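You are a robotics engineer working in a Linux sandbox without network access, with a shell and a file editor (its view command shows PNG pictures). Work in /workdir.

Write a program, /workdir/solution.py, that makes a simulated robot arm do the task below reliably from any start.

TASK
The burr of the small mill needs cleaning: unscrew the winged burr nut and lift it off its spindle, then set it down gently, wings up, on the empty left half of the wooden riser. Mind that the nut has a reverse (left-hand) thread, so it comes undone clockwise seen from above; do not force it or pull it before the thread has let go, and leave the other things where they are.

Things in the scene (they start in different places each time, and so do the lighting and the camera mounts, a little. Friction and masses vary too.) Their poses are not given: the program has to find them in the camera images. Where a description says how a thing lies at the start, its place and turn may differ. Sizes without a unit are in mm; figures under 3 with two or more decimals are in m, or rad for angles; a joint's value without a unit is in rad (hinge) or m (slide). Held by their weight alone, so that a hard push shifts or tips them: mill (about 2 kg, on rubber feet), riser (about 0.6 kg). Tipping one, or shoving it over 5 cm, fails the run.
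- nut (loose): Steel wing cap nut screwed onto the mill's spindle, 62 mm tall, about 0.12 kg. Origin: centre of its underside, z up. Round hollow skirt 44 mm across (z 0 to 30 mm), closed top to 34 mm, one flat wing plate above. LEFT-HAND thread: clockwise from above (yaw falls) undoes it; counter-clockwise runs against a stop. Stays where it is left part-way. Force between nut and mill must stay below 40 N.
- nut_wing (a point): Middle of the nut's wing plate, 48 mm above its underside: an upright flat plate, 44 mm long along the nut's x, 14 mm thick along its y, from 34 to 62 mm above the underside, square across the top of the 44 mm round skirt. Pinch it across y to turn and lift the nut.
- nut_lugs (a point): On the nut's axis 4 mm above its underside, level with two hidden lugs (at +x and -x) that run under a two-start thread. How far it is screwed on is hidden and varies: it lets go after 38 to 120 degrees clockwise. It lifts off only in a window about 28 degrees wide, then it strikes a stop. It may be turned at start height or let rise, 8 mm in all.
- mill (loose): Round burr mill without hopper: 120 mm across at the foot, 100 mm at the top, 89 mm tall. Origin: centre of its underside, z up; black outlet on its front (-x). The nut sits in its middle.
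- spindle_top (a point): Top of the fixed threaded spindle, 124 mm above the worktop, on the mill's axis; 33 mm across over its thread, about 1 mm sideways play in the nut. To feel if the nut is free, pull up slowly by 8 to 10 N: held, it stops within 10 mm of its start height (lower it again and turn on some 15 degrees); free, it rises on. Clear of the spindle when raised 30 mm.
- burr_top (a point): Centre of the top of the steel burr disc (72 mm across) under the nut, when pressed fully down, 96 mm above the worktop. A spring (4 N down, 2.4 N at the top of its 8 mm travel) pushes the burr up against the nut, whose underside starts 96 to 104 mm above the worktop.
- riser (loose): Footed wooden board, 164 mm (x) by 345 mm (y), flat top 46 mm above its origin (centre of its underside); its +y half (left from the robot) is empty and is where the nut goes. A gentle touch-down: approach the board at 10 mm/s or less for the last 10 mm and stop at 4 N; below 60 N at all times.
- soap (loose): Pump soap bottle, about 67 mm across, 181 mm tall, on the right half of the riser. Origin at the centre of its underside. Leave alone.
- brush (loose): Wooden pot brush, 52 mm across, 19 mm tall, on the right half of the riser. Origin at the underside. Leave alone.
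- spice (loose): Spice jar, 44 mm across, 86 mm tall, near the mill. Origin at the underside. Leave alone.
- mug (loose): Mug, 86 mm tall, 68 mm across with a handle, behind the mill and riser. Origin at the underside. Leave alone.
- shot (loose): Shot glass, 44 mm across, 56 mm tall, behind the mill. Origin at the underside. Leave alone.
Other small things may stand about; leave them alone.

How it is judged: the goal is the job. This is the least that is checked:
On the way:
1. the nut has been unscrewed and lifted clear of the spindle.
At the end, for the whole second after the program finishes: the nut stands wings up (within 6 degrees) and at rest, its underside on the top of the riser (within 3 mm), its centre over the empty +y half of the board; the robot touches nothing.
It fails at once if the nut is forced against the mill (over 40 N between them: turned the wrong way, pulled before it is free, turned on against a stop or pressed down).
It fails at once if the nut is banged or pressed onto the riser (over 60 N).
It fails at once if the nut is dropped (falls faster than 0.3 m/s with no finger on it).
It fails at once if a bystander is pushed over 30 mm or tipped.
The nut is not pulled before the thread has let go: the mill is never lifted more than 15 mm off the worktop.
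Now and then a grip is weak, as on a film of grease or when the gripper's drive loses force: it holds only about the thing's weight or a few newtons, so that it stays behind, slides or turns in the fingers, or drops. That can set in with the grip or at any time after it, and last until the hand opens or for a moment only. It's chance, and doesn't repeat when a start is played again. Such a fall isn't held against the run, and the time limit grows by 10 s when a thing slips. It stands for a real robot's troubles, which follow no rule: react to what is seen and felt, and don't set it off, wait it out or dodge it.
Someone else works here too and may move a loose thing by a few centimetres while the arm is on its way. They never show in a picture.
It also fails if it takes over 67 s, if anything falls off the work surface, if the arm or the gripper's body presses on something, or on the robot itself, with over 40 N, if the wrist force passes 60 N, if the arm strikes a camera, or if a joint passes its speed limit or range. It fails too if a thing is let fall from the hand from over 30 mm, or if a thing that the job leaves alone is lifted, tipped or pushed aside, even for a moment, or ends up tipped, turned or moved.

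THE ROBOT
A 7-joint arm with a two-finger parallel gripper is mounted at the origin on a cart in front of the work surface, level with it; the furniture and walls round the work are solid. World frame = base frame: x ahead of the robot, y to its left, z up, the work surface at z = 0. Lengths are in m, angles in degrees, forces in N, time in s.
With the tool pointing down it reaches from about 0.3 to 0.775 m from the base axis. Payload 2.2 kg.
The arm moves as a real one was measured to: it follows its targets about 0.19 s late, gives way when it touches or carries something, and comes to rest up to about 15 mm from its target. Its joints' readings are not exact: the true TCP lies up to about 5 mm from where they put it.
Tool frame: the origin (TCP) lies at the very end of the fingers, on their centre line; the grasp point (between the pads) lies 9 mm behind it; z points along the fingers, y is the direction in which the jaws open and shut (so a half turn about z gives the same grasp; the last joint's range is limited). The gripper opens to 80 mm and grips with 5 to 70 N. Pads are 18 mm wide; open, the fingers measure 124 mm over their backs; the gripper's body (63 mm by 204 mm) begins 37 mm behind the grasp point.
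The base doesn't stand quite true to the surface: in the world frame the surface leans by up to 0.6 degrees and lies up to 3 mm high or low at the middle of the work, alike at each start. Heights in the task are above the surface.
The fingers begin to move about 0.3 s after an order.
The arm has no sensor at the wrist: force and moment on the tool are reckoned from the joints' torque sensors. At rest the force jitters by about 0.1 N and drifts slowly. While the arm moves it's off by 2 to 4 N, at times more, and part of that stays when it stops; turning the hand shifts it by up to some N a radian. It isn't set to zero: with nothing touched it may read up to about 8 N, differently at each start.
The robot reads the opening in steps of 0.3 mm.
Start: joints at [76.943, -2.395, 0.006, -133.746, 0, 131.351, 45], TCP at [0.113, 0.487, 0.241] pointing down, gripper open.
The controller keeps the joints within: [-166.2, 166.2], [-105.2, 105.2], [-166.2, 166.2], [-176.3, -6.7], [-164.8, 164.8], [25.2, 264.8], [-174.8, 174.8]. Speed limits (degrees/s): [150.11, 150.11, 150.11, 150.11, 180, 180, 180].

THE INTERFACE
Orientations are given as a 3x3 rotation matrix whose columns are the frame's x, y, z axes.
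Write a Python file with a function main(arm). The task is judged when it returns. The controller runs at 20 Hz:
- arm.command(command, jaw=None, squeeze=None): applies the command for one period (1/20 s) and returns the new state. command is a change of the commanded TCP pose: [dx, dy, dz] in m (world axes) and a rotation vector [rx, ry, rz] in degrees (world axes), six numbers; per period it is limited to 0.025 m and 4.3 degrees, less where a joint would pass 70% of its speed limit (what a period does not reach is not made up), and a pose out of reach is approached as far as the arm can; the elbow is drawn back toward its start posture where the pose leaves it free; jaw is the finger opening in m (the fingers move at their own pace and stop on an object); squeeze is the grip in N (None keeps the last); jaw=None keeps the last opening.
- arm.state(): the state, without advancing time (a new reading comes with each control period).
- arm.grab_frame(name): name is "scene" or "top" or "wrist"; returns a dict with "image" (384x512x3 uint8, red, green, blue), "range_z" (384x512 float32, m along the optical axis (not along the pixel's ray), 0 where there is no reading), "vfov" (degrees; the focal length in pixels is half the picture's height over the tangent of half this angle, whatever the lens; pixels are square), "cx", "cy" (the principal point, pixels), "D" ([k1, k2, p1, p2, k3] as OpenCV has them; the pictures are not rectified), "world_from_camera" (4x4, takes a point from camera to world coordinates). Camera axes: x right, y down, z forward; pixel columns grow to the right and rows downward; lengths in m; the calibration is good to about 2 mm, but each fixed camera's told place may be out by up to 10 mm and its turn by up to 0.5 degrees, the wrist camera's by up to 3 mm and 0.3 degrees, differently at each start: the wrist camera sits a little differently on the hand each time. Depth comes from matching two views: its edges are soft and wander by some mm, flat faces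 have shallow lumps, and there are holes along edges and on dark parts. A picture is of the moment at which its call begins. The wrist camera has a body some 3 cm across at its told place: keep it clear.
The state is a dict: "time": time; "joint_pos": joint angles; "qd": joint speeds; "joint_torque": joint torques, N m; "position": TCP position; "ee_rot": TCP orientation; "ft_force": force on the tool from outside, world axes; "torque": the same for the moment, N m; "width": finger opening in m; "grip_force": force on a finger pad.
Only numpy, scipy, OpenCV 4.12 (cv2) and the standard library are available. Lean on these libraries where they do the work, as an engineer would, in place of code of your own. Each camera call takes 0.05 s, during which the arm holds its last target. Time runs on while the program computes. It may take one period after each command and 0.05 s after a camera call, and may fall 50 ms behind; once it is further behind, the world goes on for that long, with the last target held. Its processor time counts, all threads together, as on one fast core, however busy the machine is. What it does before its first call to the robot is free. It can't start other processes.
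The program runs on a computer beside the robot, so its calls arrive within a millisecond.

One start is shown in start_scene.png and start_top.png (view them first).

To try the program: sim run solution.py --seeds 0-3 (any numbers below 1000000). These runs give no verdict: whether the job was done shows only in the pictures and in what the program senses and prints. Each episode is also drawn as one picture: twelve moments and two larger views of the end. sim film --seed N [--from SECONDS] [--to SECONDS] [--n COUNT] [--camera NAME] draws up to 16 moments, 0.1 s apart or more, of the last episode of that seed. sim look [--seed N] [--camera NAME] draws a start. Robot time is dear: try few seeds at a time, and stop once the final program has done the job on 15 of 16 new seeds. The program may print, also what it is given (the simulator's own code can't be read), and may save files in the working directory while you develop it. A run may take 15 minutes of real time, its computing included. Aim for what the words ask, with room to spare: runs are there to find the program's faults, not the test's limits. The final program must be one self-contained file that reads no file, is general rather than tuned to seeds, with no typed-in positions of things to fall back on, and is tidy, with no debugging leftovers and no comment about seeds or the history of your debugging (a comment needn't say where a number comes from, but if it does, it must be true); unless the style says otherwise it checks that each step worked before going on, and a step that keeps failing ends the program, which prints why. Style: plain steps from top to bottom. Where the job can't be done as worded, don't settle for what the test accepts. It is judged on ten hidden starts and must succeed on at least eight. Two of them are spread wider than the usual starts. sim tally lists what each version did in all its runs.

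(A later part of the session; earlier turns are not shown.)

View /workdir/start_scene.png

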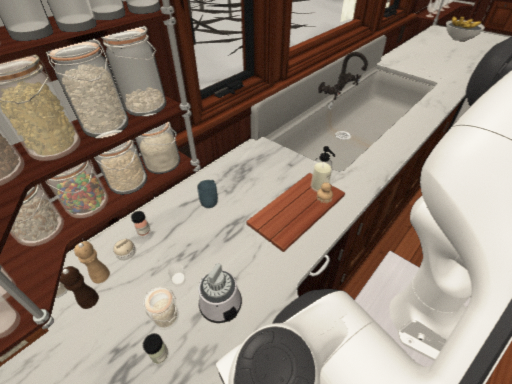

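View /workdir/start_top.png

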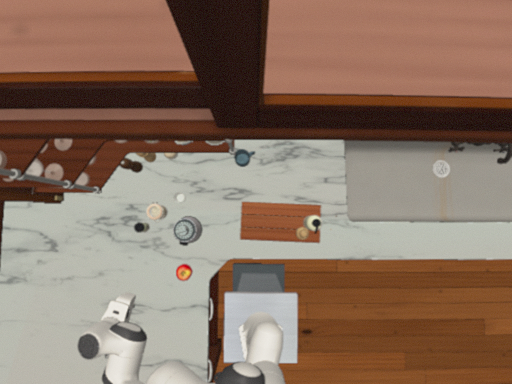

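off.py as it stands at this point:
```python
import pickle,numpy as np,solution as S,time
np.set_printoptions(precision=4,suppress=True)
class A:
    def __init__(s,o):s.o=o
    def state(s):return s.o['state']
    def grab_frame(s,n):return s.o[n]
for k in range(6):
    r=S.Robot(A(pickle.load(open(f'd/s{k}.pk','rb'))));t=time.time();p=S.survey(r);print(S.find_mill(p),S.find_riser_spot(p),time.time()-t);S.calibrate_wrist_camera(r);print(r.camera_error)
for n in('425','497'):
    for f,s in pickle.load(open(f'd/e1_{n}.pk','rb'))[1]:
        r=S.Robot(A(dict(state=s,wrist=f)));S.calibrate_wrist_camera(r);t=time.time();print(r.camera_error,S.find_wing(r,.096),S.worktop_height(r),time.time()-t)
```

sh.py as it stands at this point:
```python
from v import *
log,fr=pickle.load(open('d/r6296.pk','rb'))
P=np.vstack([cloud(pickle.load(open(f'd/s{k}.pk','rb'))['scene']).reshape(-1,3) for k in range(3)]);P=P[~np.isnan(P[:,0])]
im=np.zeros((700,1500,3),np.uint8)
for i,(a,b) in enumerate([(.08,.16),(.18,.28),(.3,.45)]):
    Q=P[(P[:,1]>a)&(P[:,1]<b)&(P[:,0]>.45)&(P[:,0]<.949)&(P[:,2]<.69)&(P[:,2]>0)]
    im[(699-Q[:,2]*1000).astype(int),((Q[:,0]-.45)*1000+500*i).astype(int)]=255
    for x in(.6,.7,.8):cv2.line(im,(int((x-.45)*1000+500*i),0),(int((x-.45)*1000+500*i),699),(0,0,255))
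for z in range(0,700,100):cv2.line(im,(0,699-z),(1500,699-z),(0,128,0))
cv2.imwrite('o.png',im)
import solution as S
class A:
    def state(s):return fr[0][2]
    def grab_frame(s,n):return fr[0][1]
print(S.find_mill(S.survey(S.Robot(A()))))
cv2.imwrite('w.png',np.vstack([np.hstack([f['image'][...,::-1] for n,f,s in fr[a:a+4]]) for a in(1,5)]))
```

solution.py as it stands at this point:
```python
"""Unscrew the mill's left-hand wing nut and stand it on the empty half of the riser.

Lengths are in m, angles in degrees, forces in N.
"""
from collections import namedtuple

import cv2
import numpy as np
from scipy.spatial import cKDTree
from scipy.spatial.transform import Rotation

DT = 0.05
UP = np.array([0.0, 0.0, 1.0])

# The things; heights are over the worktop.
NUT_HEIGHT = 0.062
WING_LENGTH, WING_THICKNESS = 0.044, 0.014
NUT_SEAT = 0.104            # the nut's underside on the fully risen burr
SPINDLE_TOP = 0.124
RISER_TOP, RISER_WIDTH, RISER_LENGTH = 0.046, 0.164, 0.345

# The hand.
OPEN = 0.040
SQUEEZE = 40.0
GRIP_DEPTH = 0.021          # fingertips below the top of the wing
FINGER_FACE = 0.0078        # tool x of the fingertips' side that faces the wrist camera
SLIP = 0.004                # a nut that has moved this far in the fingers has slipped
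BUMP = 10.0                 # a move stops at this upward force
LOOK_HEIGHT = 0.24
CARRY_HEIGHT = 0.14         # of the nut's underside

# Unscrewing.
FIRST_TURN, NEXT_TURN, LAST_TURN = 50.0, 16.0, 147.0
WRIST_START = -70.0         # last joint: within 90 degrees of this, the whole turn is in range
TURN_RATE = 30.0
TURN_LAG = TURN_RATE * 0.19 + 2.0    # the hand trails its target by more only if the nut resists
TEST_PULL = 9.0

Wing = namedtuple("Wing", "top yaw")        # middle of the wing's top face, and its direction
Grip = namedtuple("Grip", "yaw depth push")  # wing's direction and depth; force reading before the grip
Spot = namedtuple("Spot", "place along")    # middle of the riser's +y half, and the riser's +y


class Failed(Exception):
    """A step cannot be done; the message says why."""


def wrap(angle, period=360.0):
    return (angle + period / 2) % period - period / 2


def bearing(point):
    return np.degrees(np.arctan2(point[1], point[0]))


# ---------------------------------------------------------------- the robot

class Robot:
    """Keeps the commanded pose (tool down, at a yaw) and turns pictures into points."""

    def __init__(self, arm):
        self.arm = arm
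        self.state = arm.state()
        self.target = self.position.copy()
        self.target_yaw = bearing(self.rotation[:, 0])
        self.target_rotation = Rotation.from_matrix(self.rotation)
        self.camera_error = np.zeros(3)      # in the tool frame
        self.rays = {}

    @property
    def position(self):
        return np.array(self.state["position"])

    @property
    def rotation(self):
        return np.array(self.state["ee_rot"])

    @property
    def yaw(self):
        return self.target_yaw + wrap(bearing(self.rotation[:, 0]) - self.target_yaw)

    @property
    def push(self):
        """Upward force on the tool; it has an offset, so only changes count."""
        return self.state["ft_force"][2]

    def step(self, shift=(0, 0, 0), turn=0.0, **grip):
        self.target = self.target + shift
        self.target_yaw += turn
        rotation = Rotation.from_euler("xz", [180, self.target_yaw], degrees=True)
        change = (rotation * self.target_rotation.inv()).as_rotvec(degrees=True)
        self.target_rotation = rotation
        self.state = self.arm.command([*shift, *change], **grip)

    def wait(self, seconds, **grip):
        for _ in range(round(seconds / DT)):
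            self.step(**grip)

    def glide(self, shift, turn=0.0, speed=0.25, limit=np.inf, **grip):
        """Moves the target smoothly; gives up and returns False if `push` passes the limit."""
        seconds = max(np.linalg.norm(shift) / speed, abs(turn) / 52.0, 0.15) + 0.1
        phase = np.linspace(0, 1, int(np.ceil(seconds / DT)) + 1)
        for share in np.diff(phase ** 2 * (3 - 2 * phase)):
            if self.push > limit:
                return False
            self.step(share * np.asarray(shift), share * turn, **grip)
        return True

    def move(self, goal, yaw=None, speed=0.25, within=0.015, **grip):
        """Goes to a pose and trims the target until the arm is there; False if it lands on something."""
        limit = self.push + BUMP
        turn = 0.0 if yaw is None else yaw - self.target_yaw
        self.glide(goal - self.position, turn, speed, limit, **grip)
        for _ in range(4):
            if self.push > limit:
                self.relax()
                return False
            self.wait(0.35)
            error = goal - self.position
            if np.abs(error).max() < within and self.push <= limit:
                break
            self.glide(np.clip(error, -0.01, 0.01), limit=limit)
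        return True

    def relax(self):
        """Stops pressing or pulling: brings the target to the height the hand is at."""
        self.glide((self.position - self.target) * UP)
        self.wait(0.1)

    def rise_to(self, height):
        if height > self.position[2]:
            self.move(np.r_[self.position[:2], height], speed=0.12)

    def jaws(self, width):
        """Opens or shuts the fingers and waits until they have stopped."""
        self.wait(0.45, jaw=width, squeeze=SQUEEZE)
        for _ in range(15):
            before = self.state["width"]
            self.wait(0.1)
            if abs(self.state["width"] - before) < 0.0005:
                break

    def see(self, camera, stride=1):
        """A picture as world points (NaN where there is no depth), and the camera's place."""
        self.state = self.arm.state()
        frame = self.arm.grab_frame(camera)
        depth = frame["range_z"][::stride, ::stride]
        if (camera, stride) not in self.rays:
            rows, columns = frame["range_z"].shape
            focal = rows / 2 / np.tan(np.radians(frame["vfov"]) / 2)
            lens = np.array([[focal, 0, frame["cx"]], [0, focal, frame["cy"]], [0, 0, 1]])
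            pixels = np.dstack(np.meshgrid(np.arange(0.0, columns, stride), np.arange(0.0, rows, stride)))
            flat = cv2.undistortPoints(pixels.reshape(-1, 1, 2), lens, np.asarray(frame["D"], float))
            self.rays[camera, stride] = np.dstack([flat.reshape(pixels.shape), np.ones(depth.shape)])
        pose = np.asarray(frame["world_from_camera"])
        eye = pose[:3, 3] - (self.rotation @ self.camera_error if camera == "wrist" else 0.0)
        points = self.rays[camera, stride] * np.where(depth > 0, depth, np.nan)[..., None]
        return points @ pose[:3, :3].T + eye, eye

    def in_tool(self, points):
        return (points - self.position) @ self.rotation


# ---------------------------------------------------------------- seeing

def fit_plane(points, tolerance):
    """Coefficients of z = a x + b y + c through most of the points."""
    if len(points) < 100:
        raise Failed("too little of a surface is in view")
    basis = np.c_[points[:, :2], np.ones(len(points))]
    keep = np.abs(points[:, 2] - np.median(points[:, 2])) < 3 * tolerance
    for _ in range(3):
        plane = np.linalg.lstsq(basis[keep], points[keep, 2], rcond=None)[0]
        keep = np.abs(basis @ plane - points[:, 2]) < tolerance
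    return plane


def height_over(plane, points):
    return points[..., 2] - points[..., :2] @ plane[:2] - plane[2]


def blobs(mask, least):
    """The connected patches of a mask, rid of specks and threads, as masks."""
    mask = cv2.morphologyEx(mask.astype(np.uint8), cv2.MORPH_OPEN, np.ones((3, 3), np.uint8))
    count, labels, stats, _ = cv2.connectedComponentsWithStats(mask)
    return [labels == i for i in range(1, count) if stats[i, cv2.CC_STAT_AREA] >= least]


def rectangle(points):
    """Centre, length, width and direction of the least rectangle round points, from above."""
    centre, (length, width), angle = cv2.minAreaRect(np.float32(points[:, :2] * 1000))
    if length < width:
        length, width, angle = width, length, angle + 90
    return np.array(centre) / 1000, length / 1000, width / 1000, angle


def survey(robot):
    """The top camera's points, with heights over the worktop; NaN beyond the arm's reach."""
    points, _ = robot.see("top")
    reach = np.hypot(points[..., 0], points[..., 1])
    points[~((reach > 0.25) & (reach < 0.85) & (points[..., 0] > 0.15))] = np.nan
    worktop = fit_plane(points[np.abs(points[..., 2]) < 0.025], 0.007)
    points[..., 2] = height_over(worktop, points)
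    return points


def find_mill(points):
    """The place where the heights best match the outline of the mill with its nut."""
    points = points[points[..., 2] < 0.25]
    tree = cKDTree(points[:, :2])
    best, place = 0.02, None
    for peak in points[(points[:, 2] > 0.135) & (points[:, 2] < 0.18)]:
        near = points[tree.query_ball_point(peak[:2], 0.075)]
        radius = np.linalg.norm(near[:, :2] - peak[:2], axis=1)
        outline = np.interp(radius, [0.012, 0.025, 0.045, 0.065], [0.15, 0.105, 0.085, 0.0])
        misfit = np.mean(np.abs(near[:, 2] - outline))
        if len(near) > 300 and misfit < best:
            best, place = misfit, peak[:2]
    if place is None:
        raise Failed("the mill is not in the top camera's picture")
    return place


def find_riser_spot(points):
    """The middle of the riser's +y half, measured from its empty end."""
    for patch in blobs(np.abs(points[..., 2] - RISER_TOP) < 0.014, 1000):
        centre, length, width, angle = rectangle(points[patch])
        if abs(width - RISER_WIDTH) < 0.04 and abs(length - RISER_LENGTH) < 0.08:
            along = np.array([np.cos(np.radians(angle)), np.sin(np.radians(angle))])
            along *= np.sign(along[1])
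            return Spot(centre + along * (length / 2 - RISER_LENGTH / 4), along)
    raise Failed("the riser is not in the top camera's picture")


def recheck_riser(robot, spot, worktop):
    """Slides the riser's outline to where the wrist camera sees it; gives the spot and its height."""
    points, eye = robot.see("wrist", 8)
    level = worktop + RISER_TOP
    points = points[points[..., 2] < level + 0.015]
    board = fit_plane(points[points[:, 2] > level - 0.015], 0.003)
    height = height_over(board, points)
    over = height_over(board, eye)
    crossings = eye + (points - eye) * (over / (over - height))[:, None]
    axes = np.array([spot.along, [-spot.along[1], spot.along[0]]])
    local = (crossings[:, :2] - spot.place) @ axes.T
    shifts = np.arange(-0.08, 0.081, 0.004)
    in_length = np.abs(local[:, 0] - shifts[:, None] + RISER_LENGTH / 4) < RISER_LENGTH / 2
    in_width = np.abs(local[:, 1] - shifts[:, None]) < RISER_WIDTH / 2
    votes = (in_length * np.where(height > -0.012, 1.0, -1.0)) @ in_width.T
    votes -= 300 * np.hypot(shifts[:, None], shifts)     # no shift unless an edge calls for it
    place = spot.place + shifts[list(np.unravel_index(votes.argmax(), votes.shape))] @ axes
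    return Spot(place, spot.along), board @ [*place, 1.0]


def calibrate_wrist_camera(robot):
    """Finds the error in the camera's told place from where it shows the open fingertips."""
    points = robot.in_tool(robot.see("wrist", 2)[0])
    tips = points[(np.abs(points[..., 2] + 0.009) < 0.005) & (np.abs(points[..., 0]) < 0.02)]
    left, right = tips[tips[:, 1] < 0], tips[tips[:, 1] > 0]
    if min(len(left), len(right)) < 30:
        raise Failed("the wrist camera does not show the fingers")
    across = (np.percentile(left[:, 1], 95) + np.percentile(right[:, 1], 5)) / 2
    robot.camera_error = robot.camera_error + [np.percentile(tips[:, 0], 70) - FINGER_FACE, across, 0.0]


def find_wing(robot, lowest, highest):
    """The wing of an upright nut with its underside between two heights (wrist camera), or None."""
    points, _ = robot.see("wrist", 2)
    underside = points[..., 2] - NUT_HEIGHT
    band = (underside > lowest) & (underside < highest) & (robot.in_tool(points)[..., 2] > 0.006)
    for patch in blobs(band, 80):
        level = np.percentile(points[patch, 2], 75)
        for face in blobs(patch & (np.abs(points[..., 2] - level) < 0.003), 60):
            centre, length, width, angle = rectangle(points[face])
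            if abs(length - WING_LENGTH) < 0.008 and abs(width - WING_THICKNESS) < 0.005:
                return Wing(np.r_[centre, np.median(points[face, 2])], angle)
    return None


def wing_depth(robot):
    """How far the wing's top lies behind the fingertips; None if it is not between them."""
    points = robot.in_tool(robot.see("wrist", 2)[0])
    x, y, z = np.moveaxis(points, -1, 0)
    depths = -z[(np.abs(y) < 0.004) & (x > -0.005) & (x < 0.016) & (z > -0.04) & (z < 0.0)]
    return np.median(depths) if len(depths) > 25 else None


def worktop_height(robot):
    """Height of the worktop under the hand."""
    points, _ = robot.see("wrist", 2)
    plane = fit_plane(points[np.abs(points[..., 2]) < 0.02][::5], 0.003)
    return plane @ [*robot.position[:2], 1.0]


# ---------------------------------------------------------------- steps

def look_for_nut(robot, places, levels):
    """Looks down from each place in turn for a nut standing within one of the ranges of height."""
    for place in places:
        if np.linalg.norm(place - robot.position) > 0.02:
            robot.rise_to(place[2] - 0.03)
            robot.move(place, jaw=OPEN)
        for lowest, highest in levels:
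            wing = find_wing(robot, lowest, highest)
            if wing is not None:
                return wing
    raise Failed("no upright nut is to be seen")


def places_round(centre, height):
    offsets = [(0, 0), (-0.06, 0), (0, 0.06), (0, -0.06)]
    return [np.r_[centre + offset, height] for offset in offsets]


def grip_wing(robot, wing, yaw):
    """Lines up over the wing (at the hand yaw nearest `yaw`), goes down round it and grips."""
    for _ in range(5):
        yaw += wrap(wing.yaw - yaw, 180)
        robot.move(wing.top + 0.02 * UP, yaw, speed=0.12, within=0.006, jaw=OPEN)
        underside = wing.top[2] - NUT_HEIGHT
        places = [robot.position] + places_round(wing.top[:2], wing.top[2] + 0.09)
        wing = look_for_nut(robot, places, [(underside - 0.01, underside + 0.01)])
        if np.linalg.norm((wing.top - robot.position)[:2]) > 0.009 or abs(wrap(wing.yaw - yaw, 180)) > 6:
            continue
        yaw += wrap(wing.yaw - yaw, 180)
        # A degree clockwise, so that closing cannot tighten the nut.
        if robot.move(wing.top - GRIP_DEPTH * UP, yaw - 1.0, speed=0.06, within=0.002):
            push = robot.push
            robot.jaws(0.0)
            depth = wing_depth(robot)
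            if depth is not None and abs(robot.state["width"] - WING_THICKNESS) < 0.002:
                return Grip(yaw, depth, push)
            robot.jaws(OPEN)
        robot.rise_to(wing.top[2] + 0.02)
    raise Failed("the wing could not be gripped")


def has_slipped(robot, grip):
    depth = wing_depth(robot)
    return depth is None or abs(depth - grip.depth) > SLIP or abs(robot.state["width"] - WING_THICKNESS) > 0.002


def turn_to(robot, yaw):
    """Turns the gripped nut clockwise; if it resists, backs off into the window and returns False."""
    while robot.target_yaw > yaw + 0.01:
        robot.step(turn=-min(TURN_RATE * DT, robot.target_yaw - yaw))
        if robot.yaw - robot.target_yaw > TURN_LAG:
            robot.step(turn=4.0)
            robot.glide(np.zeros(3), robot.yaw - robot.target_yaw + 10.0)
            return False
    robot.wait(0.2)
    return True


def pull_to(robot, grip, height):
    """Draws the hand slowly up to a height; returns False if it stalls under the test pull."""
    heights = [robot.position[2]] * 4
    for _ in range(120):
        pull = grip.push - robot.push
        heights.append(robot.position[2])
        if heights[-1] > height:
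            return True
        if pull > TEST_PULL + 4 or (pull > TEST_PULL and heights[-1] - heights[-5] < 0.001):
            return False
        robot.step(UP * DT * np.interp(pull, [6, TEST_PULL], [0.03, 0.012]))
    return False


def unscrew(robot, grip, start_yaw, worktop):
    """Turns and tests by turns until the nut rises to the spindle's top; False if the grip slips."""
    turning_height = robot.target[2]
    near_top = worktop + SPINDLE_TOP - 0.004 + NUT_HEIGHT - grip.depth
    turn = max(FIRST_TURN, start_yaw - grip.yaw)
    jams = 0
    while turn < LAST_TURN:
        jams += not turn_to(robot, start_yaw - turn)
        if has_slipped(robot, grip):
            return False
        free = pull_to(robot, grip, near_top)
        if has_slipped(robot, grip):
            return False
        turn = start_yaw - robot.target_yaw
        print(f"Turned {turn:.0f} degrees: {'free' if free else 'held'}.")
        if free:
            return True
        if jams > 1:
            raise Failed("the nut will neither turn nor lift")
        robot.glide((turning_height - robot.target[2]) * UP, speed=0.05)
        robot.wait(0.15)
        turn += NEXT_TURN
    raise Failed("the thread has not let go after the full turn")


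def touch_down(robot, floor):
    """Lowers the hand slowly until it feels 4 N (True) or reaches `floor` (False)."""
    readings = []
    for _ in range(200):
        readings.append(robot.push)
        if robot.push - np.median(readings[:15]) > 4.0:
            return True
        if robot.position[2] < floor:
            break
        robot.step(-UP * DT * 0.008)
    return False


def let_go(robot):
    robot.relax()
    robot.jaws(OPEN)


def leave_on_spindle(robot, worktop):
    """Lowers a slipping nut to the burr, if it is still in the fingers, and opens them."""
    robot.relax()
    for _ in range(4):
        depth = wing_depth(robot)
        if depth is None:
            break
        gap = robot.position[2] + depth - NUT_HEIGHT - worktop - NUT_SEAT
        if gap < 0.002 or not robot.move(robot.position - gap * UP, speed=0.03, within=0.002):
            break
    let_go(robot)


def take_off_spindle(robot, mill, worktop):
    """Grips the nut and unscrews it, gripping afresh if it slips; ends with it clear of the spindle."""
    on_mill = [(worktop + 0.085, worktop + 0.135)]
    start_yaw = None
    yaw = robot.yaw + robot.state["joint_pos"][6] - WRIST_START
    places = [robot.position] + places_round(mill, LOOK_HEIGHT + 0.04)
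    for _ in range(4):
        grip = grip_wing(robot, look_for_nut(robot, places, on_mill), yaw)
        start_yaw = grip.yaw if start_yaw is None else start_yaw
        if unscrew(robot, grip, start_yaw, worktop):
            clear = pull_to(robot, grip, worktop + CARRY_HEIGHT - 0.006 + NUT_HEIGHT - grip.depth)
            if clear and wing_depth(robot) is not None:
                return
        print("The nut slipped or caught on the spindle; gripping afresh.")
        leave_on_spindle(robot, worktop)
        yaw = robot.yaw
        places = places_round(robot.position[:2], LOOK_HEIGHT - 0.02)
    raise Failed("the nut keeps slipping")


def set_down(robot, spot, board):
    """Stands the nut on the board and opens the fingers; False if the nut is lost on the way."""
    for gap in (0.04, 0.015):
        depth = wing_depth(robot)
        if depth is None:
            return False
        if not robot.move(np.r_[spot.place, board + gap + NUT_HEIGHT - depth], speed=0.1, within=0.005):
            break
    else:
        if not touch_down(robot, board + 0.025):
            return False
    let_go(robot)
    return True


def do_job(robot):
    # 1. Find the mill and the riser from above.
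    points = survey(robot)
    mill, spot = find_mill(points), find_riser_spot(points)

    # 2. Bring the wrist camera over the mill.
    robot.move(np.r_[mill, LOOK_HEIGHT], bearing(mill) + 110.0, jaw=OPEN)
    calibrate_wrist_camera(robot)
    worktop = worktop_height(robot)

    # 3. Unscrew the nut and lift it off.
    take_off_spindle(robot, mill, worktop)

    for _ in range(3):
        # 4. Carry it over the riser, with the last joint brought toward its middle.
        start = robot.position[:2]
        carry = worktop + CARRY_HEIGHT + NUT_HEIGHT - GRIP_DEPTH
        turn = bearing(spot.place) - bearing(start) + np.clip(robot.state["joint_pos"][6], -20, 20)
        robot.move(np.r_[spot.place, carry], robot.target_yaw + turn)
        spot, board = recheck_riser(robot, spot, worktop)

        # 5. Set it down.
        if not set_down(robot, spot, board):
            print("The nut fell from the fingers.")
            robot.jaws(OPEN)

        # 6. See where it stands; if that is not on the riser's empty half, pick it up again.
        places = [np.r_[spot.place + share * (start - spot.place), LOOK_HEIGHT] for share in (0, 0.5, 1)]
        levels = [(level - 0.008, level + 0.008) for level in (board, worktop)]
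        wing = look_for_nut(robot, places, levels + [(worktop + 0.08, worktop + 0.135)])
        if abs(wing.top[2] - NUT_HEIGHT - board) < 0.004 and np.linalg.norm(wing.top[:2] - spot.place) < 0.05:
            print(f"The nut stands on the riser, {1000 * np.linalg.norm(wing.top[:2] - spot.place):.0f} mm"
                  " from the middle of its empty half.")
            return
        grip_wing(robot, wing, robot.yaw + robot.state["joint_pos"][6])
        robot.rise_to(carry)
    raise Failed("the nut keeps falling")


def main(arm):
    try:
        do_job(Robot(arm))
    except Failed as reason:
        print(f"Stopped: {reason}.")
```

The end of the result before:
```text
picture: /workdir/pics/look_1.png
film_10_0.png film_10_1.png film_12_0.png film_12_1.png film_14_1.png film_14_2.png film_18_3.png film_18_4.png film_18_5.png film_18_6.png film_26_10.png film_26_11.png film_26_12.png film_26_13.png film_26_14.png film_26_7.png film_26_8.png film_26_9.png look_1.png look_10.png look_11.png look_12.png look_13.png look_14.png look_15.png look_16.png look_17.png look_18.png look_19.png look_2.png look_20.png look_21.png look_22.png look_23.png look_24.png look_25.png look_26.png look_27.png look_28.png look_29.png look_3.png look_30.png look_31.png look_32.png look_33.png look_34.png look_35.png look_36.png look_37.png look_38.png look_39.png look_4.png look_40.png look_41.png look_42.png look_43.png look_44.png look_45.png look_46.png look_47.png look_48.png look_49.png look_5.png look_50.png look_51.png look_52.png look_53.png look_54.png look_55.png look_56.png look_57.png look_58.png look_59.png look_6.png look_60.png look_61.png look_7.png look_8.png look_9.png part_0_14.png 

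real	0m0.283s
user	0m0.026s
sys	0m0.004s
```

```bash
cd /workdir; python3 -c "
import cv2,numpy as np
I=[cv2.imread(f'pics/look_{i}.png') for i in range(1,61)];print(I[0].shape)
k=I[0].shape[1]/512
I=[cv2.resize(i[int(120*k):int(260*k)  ,int(130*k):int(370*k)],(324,189)) for i in I]
for n,i in enumerate(I):cv2.putText(i,str(99+n if n else 14),(280,180),0,.5,(255,0,0),2)
cv2.imwrite('o.png',np.vstack([np.hstack(I[r*6:r*6+6]) for r in range(10)]))"
```

View /workdir/o.png

```text
(384, 512, 3)
```

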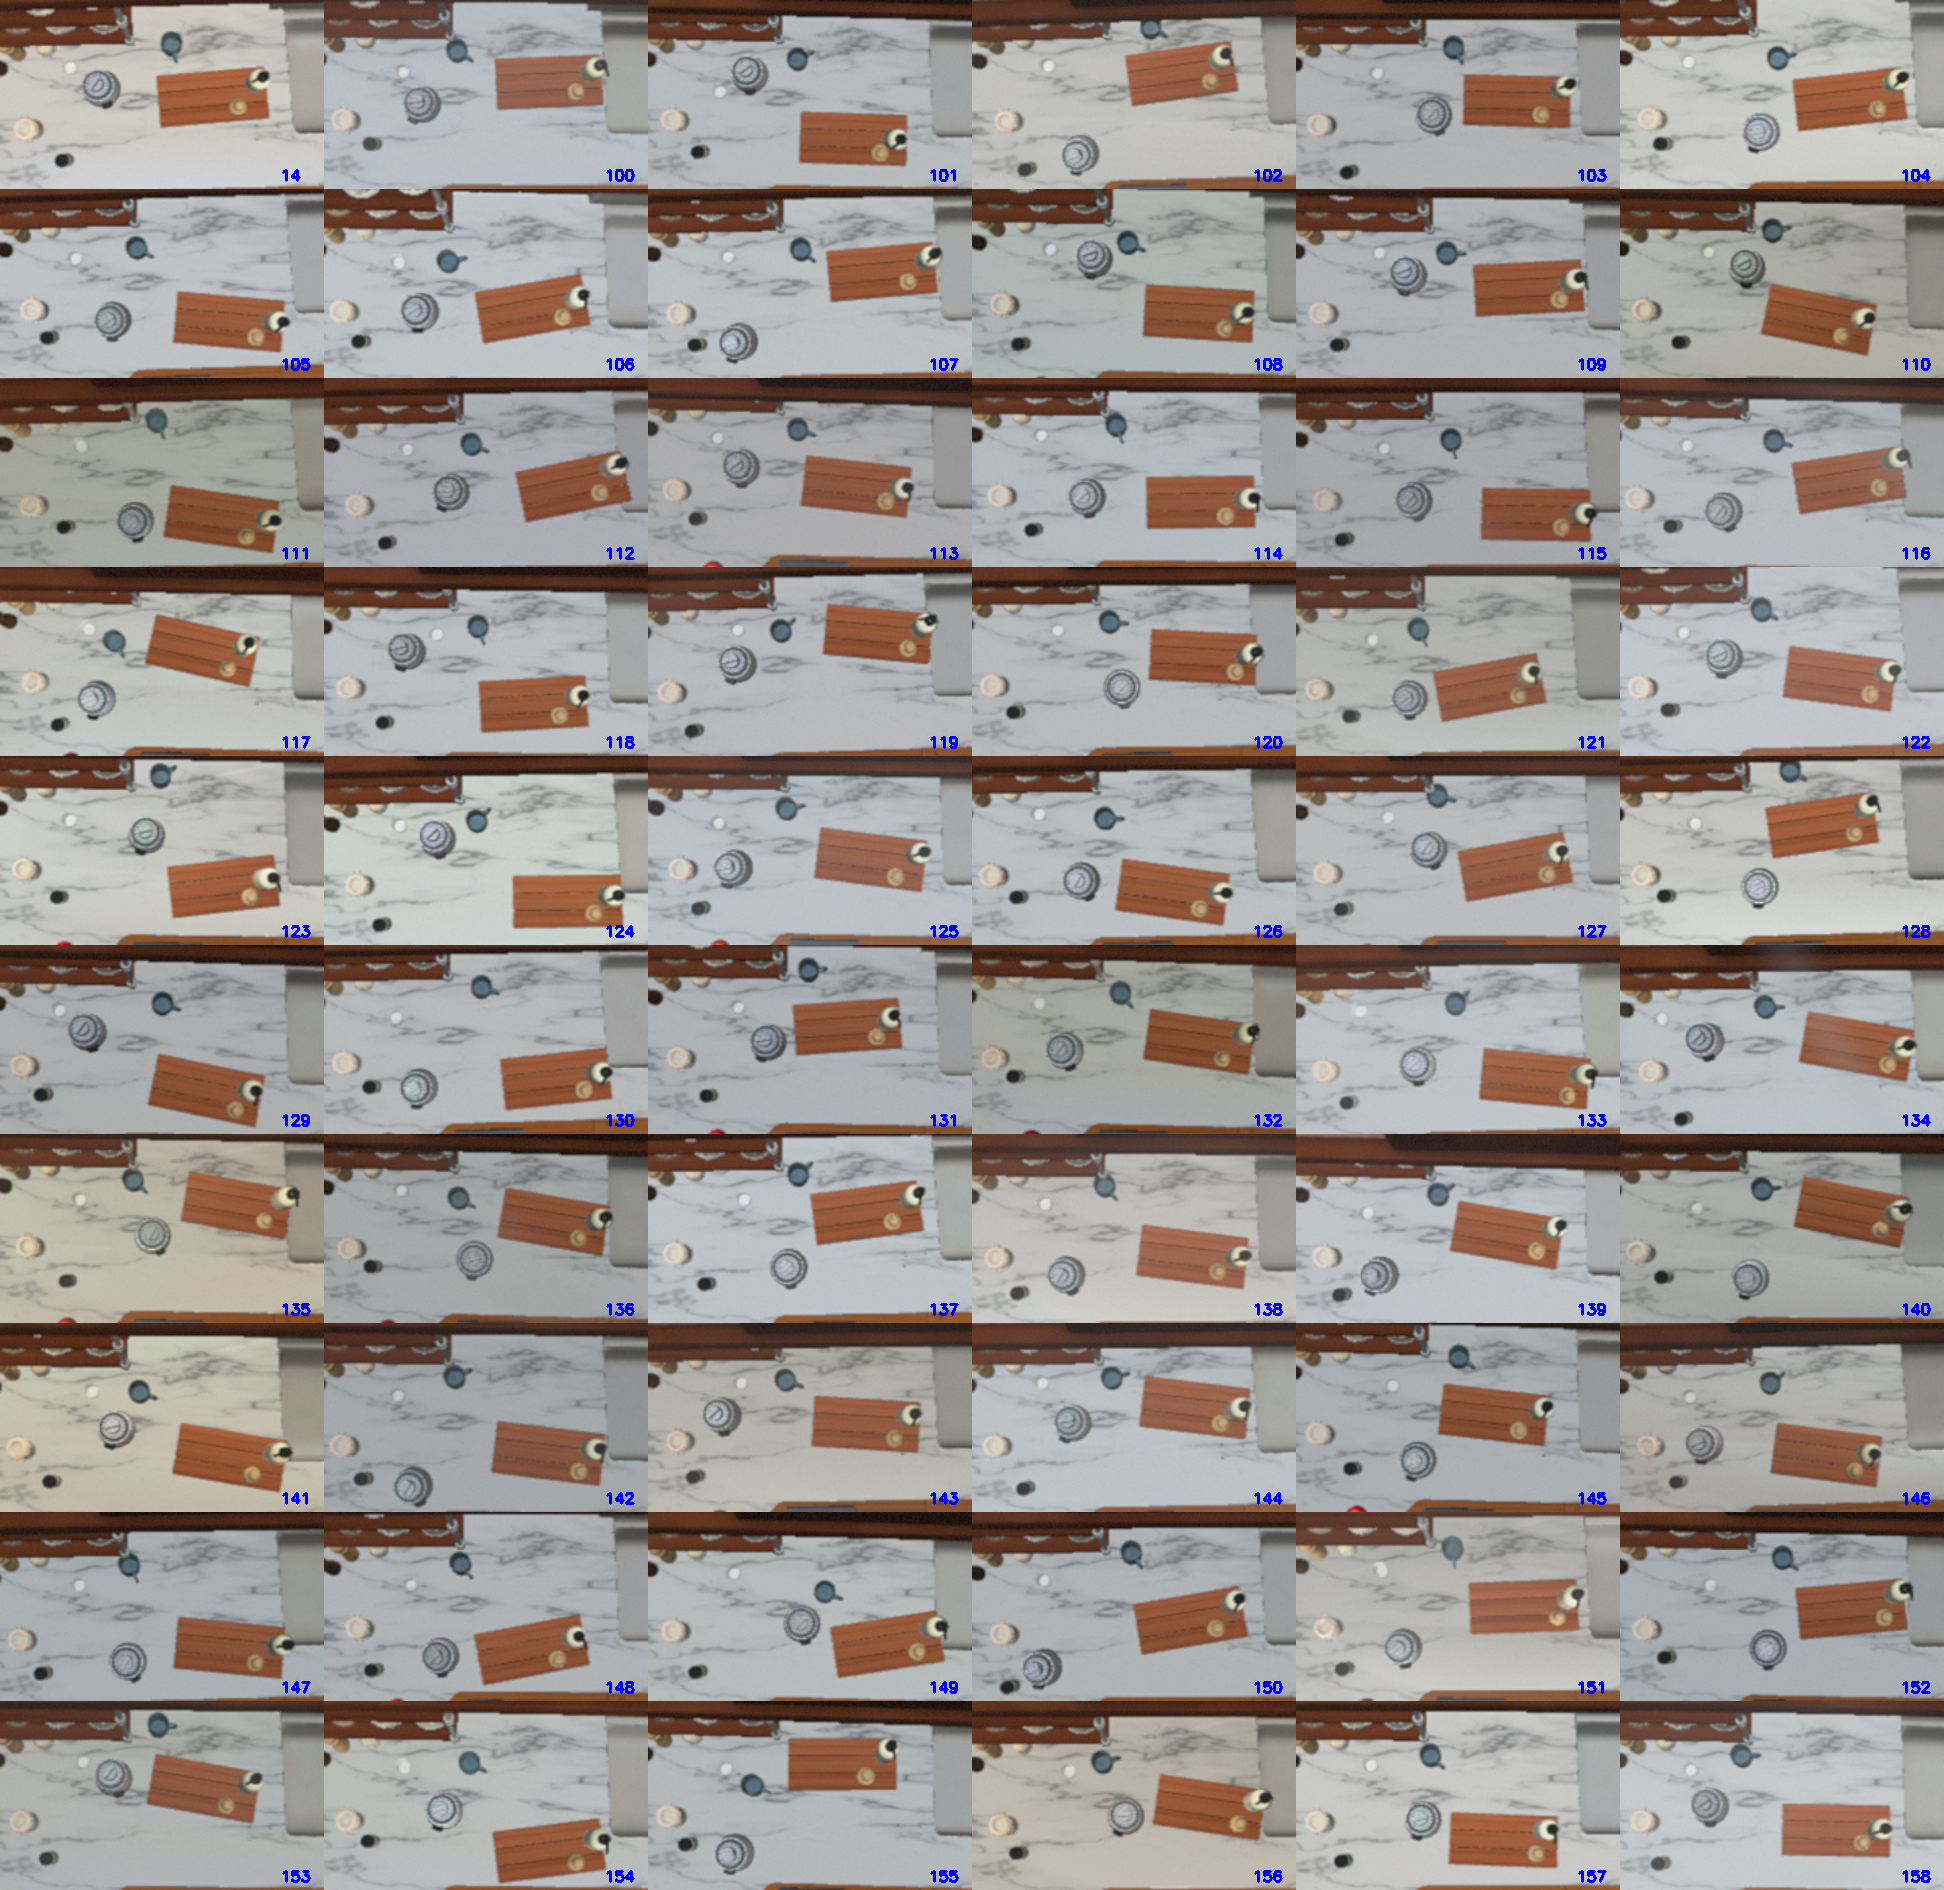

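```bash
cd /workdir; cp solution.py v1.py; python3 - <<'E'
s=open('solution.py').read()
def rep(a,b):
    global s
    assert a in s,a
    s=s.replace(a,b)
def between(a,b,new):
    global s
    i=s.index(a);j=s.index(b,i) if b else len(s)
    s=s[:i]+new+s[j:]
rep('''Lengths are in m''','''The nut is pinched by its wing, turned clockwise in steps and tested with a light pull after
each. Where the gripper's long body has no room to swing round (a mill close to the shelves),
the nut is held by its round skirt instead and turned in short strokes.

Lengths are in m''')
rep("NUT_HEIGHT = 0.062\n","NUT_HEIGHT, SKIRT_TOP = 0.062, 0.034\n")
between("# The hand.","class Failed",'''# The hand.
SQUEEZE = 40.0
FINGER_FACE = 0.0078        # tool x of the fingertips' side that faces the wrist camera
SLIP = 0.004                # a nut that has moved this far in the fingers has slipped
BUMP = 10.0                 # a move stops at this upward force
DEAD_BAND = 0.004           # the arm's friction stops it about this far short of its target
LOOK_HEIGHT = 0.24
CARRY_HEIGHT = 0.14         # of the nut's underside
# Seen from above, body and camera are covered by discs round these points (tool x, y).
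OUTLINE = np.array([(0, -0.078), (0, -0.052), (0, -0.026), (0, 0), (0, 0.026), (0, 0.052), (0, 0.078),
                    (0.035, -0.007), (0.068, -0.014)])
ROOM = 0.042                # the discs' radius, with a margin for the scene camera's error

# Unscrewing.
FIRST_TURN, NEXT_TURN, LAST_TURN = 50.0, 16.0, 147.0
WRIST_RANGE = 162.0         # of the last joint, either way
WRIST_START = -70.0         # starting within 90 degrees of this, the whole turn is in range
TURN_RATE = 30.0
TURN_LAG = TURN_RATE * 0.19 + 2.0    # the hand trails its target by more only if the nut resists
TEST_PULL = 9.0

# A way to hold the nut: its width there, the jaws' orders, the fingertips' height over its underside.
Hold = namedtuple("Hold", "width open shut height")
BY_WING = Hold(WING_THICKNESS, 0.040, 0.0, 0.041)
BY_SKIRT = Hold(0.044, 0.062, 0.036, 0.023)
# A grip as made: how far the nut hangs below the fingertips, their height, the force reading just before.
Grip = namedtuple("Grip", "hold hang height push")
Wing = namedtuple("Wing", "top yaw")        # middle of the wing's top face, and its direction
Spot = namedtuple("Spot", "place along")    # middle of the riser's +y half, and the riser's +y


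''')
rep('''    def step(self,''','''    def yaw_for_wrist(self, angle):
        """The yaw at which the last joint would stand at an angle."""
        return self.yaw + self.state["joint_pos"][6] - angle

    def step(self,''')
rep('''def recheck_riser''','''def find_obstacles(robot, mill):
    """Plan of what stands high enough to meet the gripper's body, from the scene camera."""
    points, eye = robot.see("scene")
    distance = np.nan_to_num(np.linalg.norm(points - eye, axis=2)).astype(np.float32)
    solid = cv2.morphologyEx(distance, cv2.MORPH_GRADIENT, np.ones((3, 3), np.uint8)) < 0.015
    points = points[solid & (points[..., 2] > 0.17) & (points[..., 2] < 0.42)][:, :2]
    not_the_arm = points[:, 0] > robot.position[0] + 0.25
    points = points[not_the_arm & (np.linalg.norm(points - mill, axis=1) > 0.045)]
    return cKDTree(points)


def room_for_hand(obstacles, places, yaws):
    """Distance from the hand's outline to the nearest obstacle, capped at 0.1, for each pose."""
    angles = np.radians(yaws)[..., None]
    x, y = OUTLINE.T
    offsets = np.stack([x * np.cos(angles) + y * np.sin(angles), x * np.sin(angles) - y * np.cos(angles)], -1)
    distances, _ = obstacles.query(np.asarray(places)[..., None, :] + offsets, distance_upper_bound=0.1)
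    return np.minimum(distances.min(axis=-1), 0.1)


def yaw_for_trip(robot, obstacles, place, wrist):
    """The yaw to arrive with: clear of obstacles on the way, else near a wanted last joint angle."""
    swing = bearing(place) - bearing(robot.position)
    angles = np.arange(-WRIST_RANGE + 12, WRIST_RANGE - 12, 5.0)
    yaws = robot.yaw_for_wrist(angles) + swing
    shares = np.linspace(0.15, 1, 8)
    way = robot.position[:2] + shares[:, None] * (place - robot.position[:2])
    room = room_for_hand(obstacles, way, robot.yaw + shares * (yaws[:, None] - robot.yaw))
    shortfall = np.maximum(ROOM + 0.01 - room, 0).sum(axis=1)
    return yaws[np.argmin(shortfall + 1e-5 * np.abs(angles - wrist))]


def free_stroke(robot, obstacles, place):
    """The least and greatest yaw of a clear turning stroke at a place; None if every yaw is clear."""
    yaws = robot.yaw_for_wrist(np.arange(-WRIST_RANGE, WRIST_RANGE, 2.0))
    room = room_for_hand(obstacles, place, yaws)
    if room.min() > ROOM:
        return None
    best = np.argmax(room - 1e-5 * np.abs(yaws - robot.yaw))
    blocked = yaws[room < ROOM]
    low = max(blocked[blocked < yaws[best]].max(initial=-np.inf), yaws.min())
    high = min(blocked[blocked > yaws[best]].min(initial=np.inf), yaws.max())
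    least = NEXT_TURN / 2 + 1
    return min(low, yaws[best] - least), max(high, yaws[best] + least)


def recheck_riser''')
between("def wing_depth","def worktop_height",'''def nut_hang(robot, hold):
    """How far the nut's underside hangs below the fingertips, by its skirt's top; None if not held."""
    points = robot.in_tool(robot.see("wrist", 2)[0])
    x, y, z = np.moveaxis(points, -1, 0)
    depths = z[(np.hypot(x, y) < 0.019) & (x > 0.004) & (z > -0.02) & (z < 0.035)]
    if len(depths) < 25 or abs(robot.state["width"] - hold.width) > 0.003:
        return None
    lowest = np.percentile(depths, 90)
    return np.median(depths[np.abs(depths - lowest) < 0.002]) + SKIRT_TOP


''')
rep("robot.move(place, jaw=OPEN)","robot.move(place)")
between("def grip_wing","def turn_to",'''def close_on_nut(robot, hold):
    """Shuts the fingers; gives the grip, or None if the nut is not properly between them."""
    push = robot.push
    robot.jaws(hold.shut)
    hang = nut_hang(robot, hold)
    if hang is None or abs(hang - hold.height) > 0.008:
        return None
    return Grip(hold, hang, robot.position[2], push)


def grip_nut(robot, wing, hold, yaw):
    """Lines up over the nut, goes down round it and grips. Gives the grip and the wing as last seen.

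    The skirt is taken at the hand yaw given, the wing at the nearest one that fits it.
    """
    def hand_yaw():
        # A degree clockwise, so that closing cannot tighten the nut.
        return yaw + wrap(wing.yaw - yaw, 180) - 1.0 if hold is BY_WING else yaw

    for _ in range(5):
        yaw = hand_yaw()
        robot.move(wing.top + 0.02 * UP, yaw, speed=0.12, within=0.006, jaw=hold.open)
        underside = wing.top[2] - NUT_HEIGHT
        places = [robot.position] + places_round(wing.top[:2], wing.top[2] + 0.09)
        wing = look_for_nut(robot, places, [(underside - 0.01, underside + 0.01)])
        if np.linalg.norm((wing.top - robot.position)[:2]) > 0.009 or abs(hand_yaw() - yaw) > 6:
            continue
        if robot.move(wing.top + (hold.height - NUT_HEIGHT) * UP, hand_yaw(), speed=0.06, within=0.002):
            grip = close_on_nut(robot, hold)
            if grip is not None:
                return grip, wing
            robot.jaws(hold.open)
        robot.rise_to(wing.top[2] + 0.02)
    raise Failed("the nut could not be gripped")


def let_go(robot, hold):
    robot.relax()
    robot.jaws(hold.open)


def has_slipped(robot, grip):
    hang = nut_hang(robot, grip.hold)
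    return hang is None or abs(hang - grip.hang) > SLIP


''')
between("def unscrew","def touch_down",'''def unscrew(robot, grip, turned, stroke, worktop):
    """Turns and tests until the nut has risen clear of the spindle; False if the grip slips."""
    test_at = max(FIRST_TURN, turned)
    jams = 0
    while test_at < LAST_TURN:
        if robot.target_yaw - stroke[0] < min(test_at - turned, NEXT_TURN):
            let_go(robot, grip.hold)
            robot.move(robot.position, stroke[1])
            grip = close_on_nut(robot, grip.hold)
            if grip is None:
                return False
        robot.glide((grip.height - DEAD_BAND - robot.target[2]) * UP, speed=0.05)
        robot.wait(0.1)
        before = robot.target_yaw
        smooth = turn_to(robot, max(before - (test_at - turned), stroke[0]))
        turned += before - robot.target_yaw
        if has_slipped(robot, grip):
            return False
        if smooth and turned < test_at - 0.5:
            continue
        free = pull_to(robot, grip, worktop + SPINDLE_TOP - 0.004 + grip.hang)
        if has_slipped(robot, grip):
            return False
        print(f"Turned {turned:.0f} degrees: {'free' if free else 'held'}.")
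        if free:
            clear = pull_to(robot, grip, worktop + CARRY_HEIGHT - 0.006 + grip.hang)
            return clear and nut_hang(robot, grip.hold) is not None
        jams += not smooth
        if jams > 2:
            raise Failed("the nut will neither turn nor lift")
        test_at = turned + NEXT_TURN
    raise Failed("the thread has not let go after the full turn")


''')
between("def let_go(robot):","def main",'''def leave_on_spindle(robot, hold, worktop):
    """Lowers a slipping nut to the burr, if it is still in the fingers, and opens them."""
    robot.relax()
    for _ in range(4):
        hang = nut_hang(robot, hold)
        if hang is None:
            break
        gap = robot.position[2] - hang - worktop - NUT_SEAT
        if gap < 0.002 or not robot.move(robot.position - gap * UP, speed=0.03, within=0.002):
            break
    let_go(robot, hold)


def take_off_spindle(robot, obstacles, worktop):
    """Grips the nut and unscrews it, gripping afresh if it slips. Gives the hold it hangs in."""
    on_mill = [(worktop + 0.085, worktop + 0.135)]
    wing = look_for_nut(robot, [robot.position] + places_round(robot.position[:2], LOOK_HEIGHT + 0.04), on_mill)
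    stroke = free_stroke(robot, obstacles, wing.top[:2])
    if stroke is None:
        hold, yaw, stroke = BY_WING, robot.yaw_for_wrist(WRIST_START), (-np.inf, np.inf)
    else:
        hold, yaw = BY_SKIRT, stroke[1]
        print(f"No room to swing the hand: holding the skirt, in strokes of {stroke[1] - stroke[0]:.0f} degrees.")
    start_yaw = None
    for _ in range(4):
        grip, wing = grip_nut(robot, wing, hold, yaw)
        start_yaw = wing.yaw if start_yaw is None else start_yaw
        turned = 70 + wrap(start_yaw - wing.yaw - 70, 180)      # between -20 and 160
        if unscrew(robot, grip, turned, stroke, worktop):
            return hold
        print("The nut slipped or caught on the spindle; gripping afresh.")
        leave_on_spindle(robot, hold, worktop)
        wing = look_for_nut(robot, places_round(robot.position[:2], LOOK_HEIGHT - 0.02), on_mill)
        yaw = robot.yaw if hold is BY_WING else stroke[1]
    raise Failed("the nut keeps slipping")


def set_down(robot, hold, spot, board):
    """Stands the nut on the board; False if it is lost on the way."""
    for gap in (0.04, 0.015):
        hang = nut_hang(robot, hold)
        if hang is None:
            return False
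        if not robot.move(np.r_[spot.place, board + gap + hang], speed=0.1, within=0.005):
            return True
    return touch_down(robot, board + 0.012)


def do_job(robot):
    # 1. Find the mill, the riser and the furniture with the fixed cameras.
    points = survey(robot)
    mill, spot = find_mill(points), find_riser_spot(points)
    obstacles = find_obstacles(robot, mill)

    # 2. Bring the wrist camera over the mill.
    robot.move(np.r_[mill, LOOK_HEIGHT], yaw_for_trip(robot, obstacles, mill, WRIST_START), jaw=BY_WING.open)
    calibrate_wrist_camera(robot)
    worktop = worktop_height(robot)

    # 3. Unscrew the nut and lift it off.
    hold = take_off_spindle(robot, obstacles, worktop)

    for _ in range(3):
        # 4. Carry it over the riser, and see whether that is still where it was.
        start = robot.position[:2]
        yaw = yaw_for_trip(robot, obstacles, spot.place, robot.state["joint_pos"][6])
        robot.move(np.r_[spot.place, worktop + CARRY_HEIGHT + hold.height], yaw)
        spot, board = recheck_riser(robot, spot, worktop)

        # 5. Set it down.
        if not set_down(robot, hold, spot, board):
            print("The nut fell from the fingers.")
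        let_go(robot, hold)

        # 6. See where it stands; if that is not on the riser's empty half, pick it up again.
        places = [np.r_[spot.place + share * (start - spot.place), LOOK_HEIGHT] for share in (0, 0.5, 1)]
        levels = [(level - 0.008, level + 0.008) for level in (board, worktop)]
        wing = look_for_nut(robot, places, levels + [(worktop + 0.08, worktop + 0.135)])
        miss = np.linalg.norm(wing.top[:2] - spot.place)
        if abs(wing.top[2] - NUT_HEIGHT - board) < 0.004 and miss < 0.05:
            print(f"The nut stands on the riser, {1000 * miss:.0f} mm from the middle of its empty half.")
            return
        hold = BY_WING
        grip_nut(robot, wing, hold, robot.yaw_for_wrist(0.0))
        robot.rise_to(worktop + CARRY_HEIGHT + hold.height)
    raise Failed("the nut keeps falling")


''')
open('solution.py','w').write(s)
E
cat > off.py <<'E'
import pickle,numpy as np,solution as S,time,glob
np.set_printoptions(precision=4,suppress=True,linewidth=200)
class A:
    def __init__(s,o):s.o=o
    def state(s):return s.o['state']
    def grab_frame(s,n):return s.o[n]
for k in range(6):
    r=S.Robot(A(pickle.load(open(f'd/s{k}.pk','rb'))));m=S.find_mill(S.survey(r));t=time.time();o=S.find_obstacles(r,m);t1=time.time()
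    d=o.data;f=d[(d[:,1]>.15)&(d[:,1]<.4)];y=S.yaw_for_trip(r,o,m,-70)
    print(len(d),np.percentile(f[:,0],[0,1]),y,S.yaw_for_trip(r,o,np.array([.66,.2]),-70),t1-t,time.time()-t1,len(d[(d[:,0]<.7)&(d[:,1]>-.15)&(d[:,1]<.5)]))
    r.state=dict(r.state,joint_pos=np.r_[np.zeros(6),-15.]);print('   ',[S.free_stroke(r,o,np.array([x,.2])) and np.round(S.free_stroke(r,o,np.array([x,.2]))) for x in(.59,.61,.63,.66)])
for n in ('d/r64251.pk','d/r67694.pk','d/r6296.pk'):
    log,fr=pickle.load(open(n,'rb'));r=S.Robot(A(dict(state=fr[1][2],wrist=fr[1][1])));S.calibrate_wrist_camera(r);o=[]
    for _,f,s in fr[2:]:
        r.arm.o=dict(state=s,wrist=f);h=S.nut_hang(r,S.BY_WING);o.append(h and round(float(h)*1000,1))
    print(o)
E
python3 off.py
```

```text
18905 [0.7273 0.7301] 123.35641904485334 166.85891258430723 0.03646516799926758 0.00507664680480957 0
    [None, array([102., 224.]), array([134., 224.]), array([158., 200.])]
18946 [0.7242 0.7297] 140.9600507622211 171.85803053857154 0.03157401084899902 0.005577802658081055 0
    [None, array([106., 224.]), array([132., 224.]), array([158., 196.])]
19398 [0.7249 0.7281] 152.09929182072673 171.85852486115078 0.0315241813659668 0.009855270385742188 0
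    [None, array([106., 224.]), array([136., 224.]), array([162., 196.])]
21045 [0.734  0.7405] 133.7476248017614 161.85867215168366 0.03461861610412598 0.004718780517578125 0
    [None, None, array([120., 224.]), array([150., 204.])]
19685 [0.7267 0.7311] 132.05284557011473 166.8588847475894 0.0325319766998291 0.005572795867919922 0
    [None, None, array([130., 224.]), array([158., 200.])]
19683 [0.7233 0.7268] 128.58113274016827 171.85927199180736 0.0327754020690918 0.007824420928955078 0
    [None, array([100., 224.]), array([138., 222.]), array([162., 194.])]
[None, None, None, 40.4, 40.4, 40.3, 40.4, 56.7, 56.9, None, None, 41.4, 41.4, 41.4, 41.4, 41.4, 41.5, 41.5, 41.4, 41.6, 41.5, 41.6, 41.4, 41.5, None]
[None, None, None, 42.3, 42.2, 42.3, 42.3, 42.3, 42.2, 42.3, 42.2, 42.3, 42.2, 42.3, 42.3, 42.2, 42.2, 42.2, None]
[None, None, None, 40.7, 40.7, 40.7, 40.7, 40.7, 40.7, 40.7, 40.6, 40.6, 40.6, 40.6, 40.6, 40.6, None]
```

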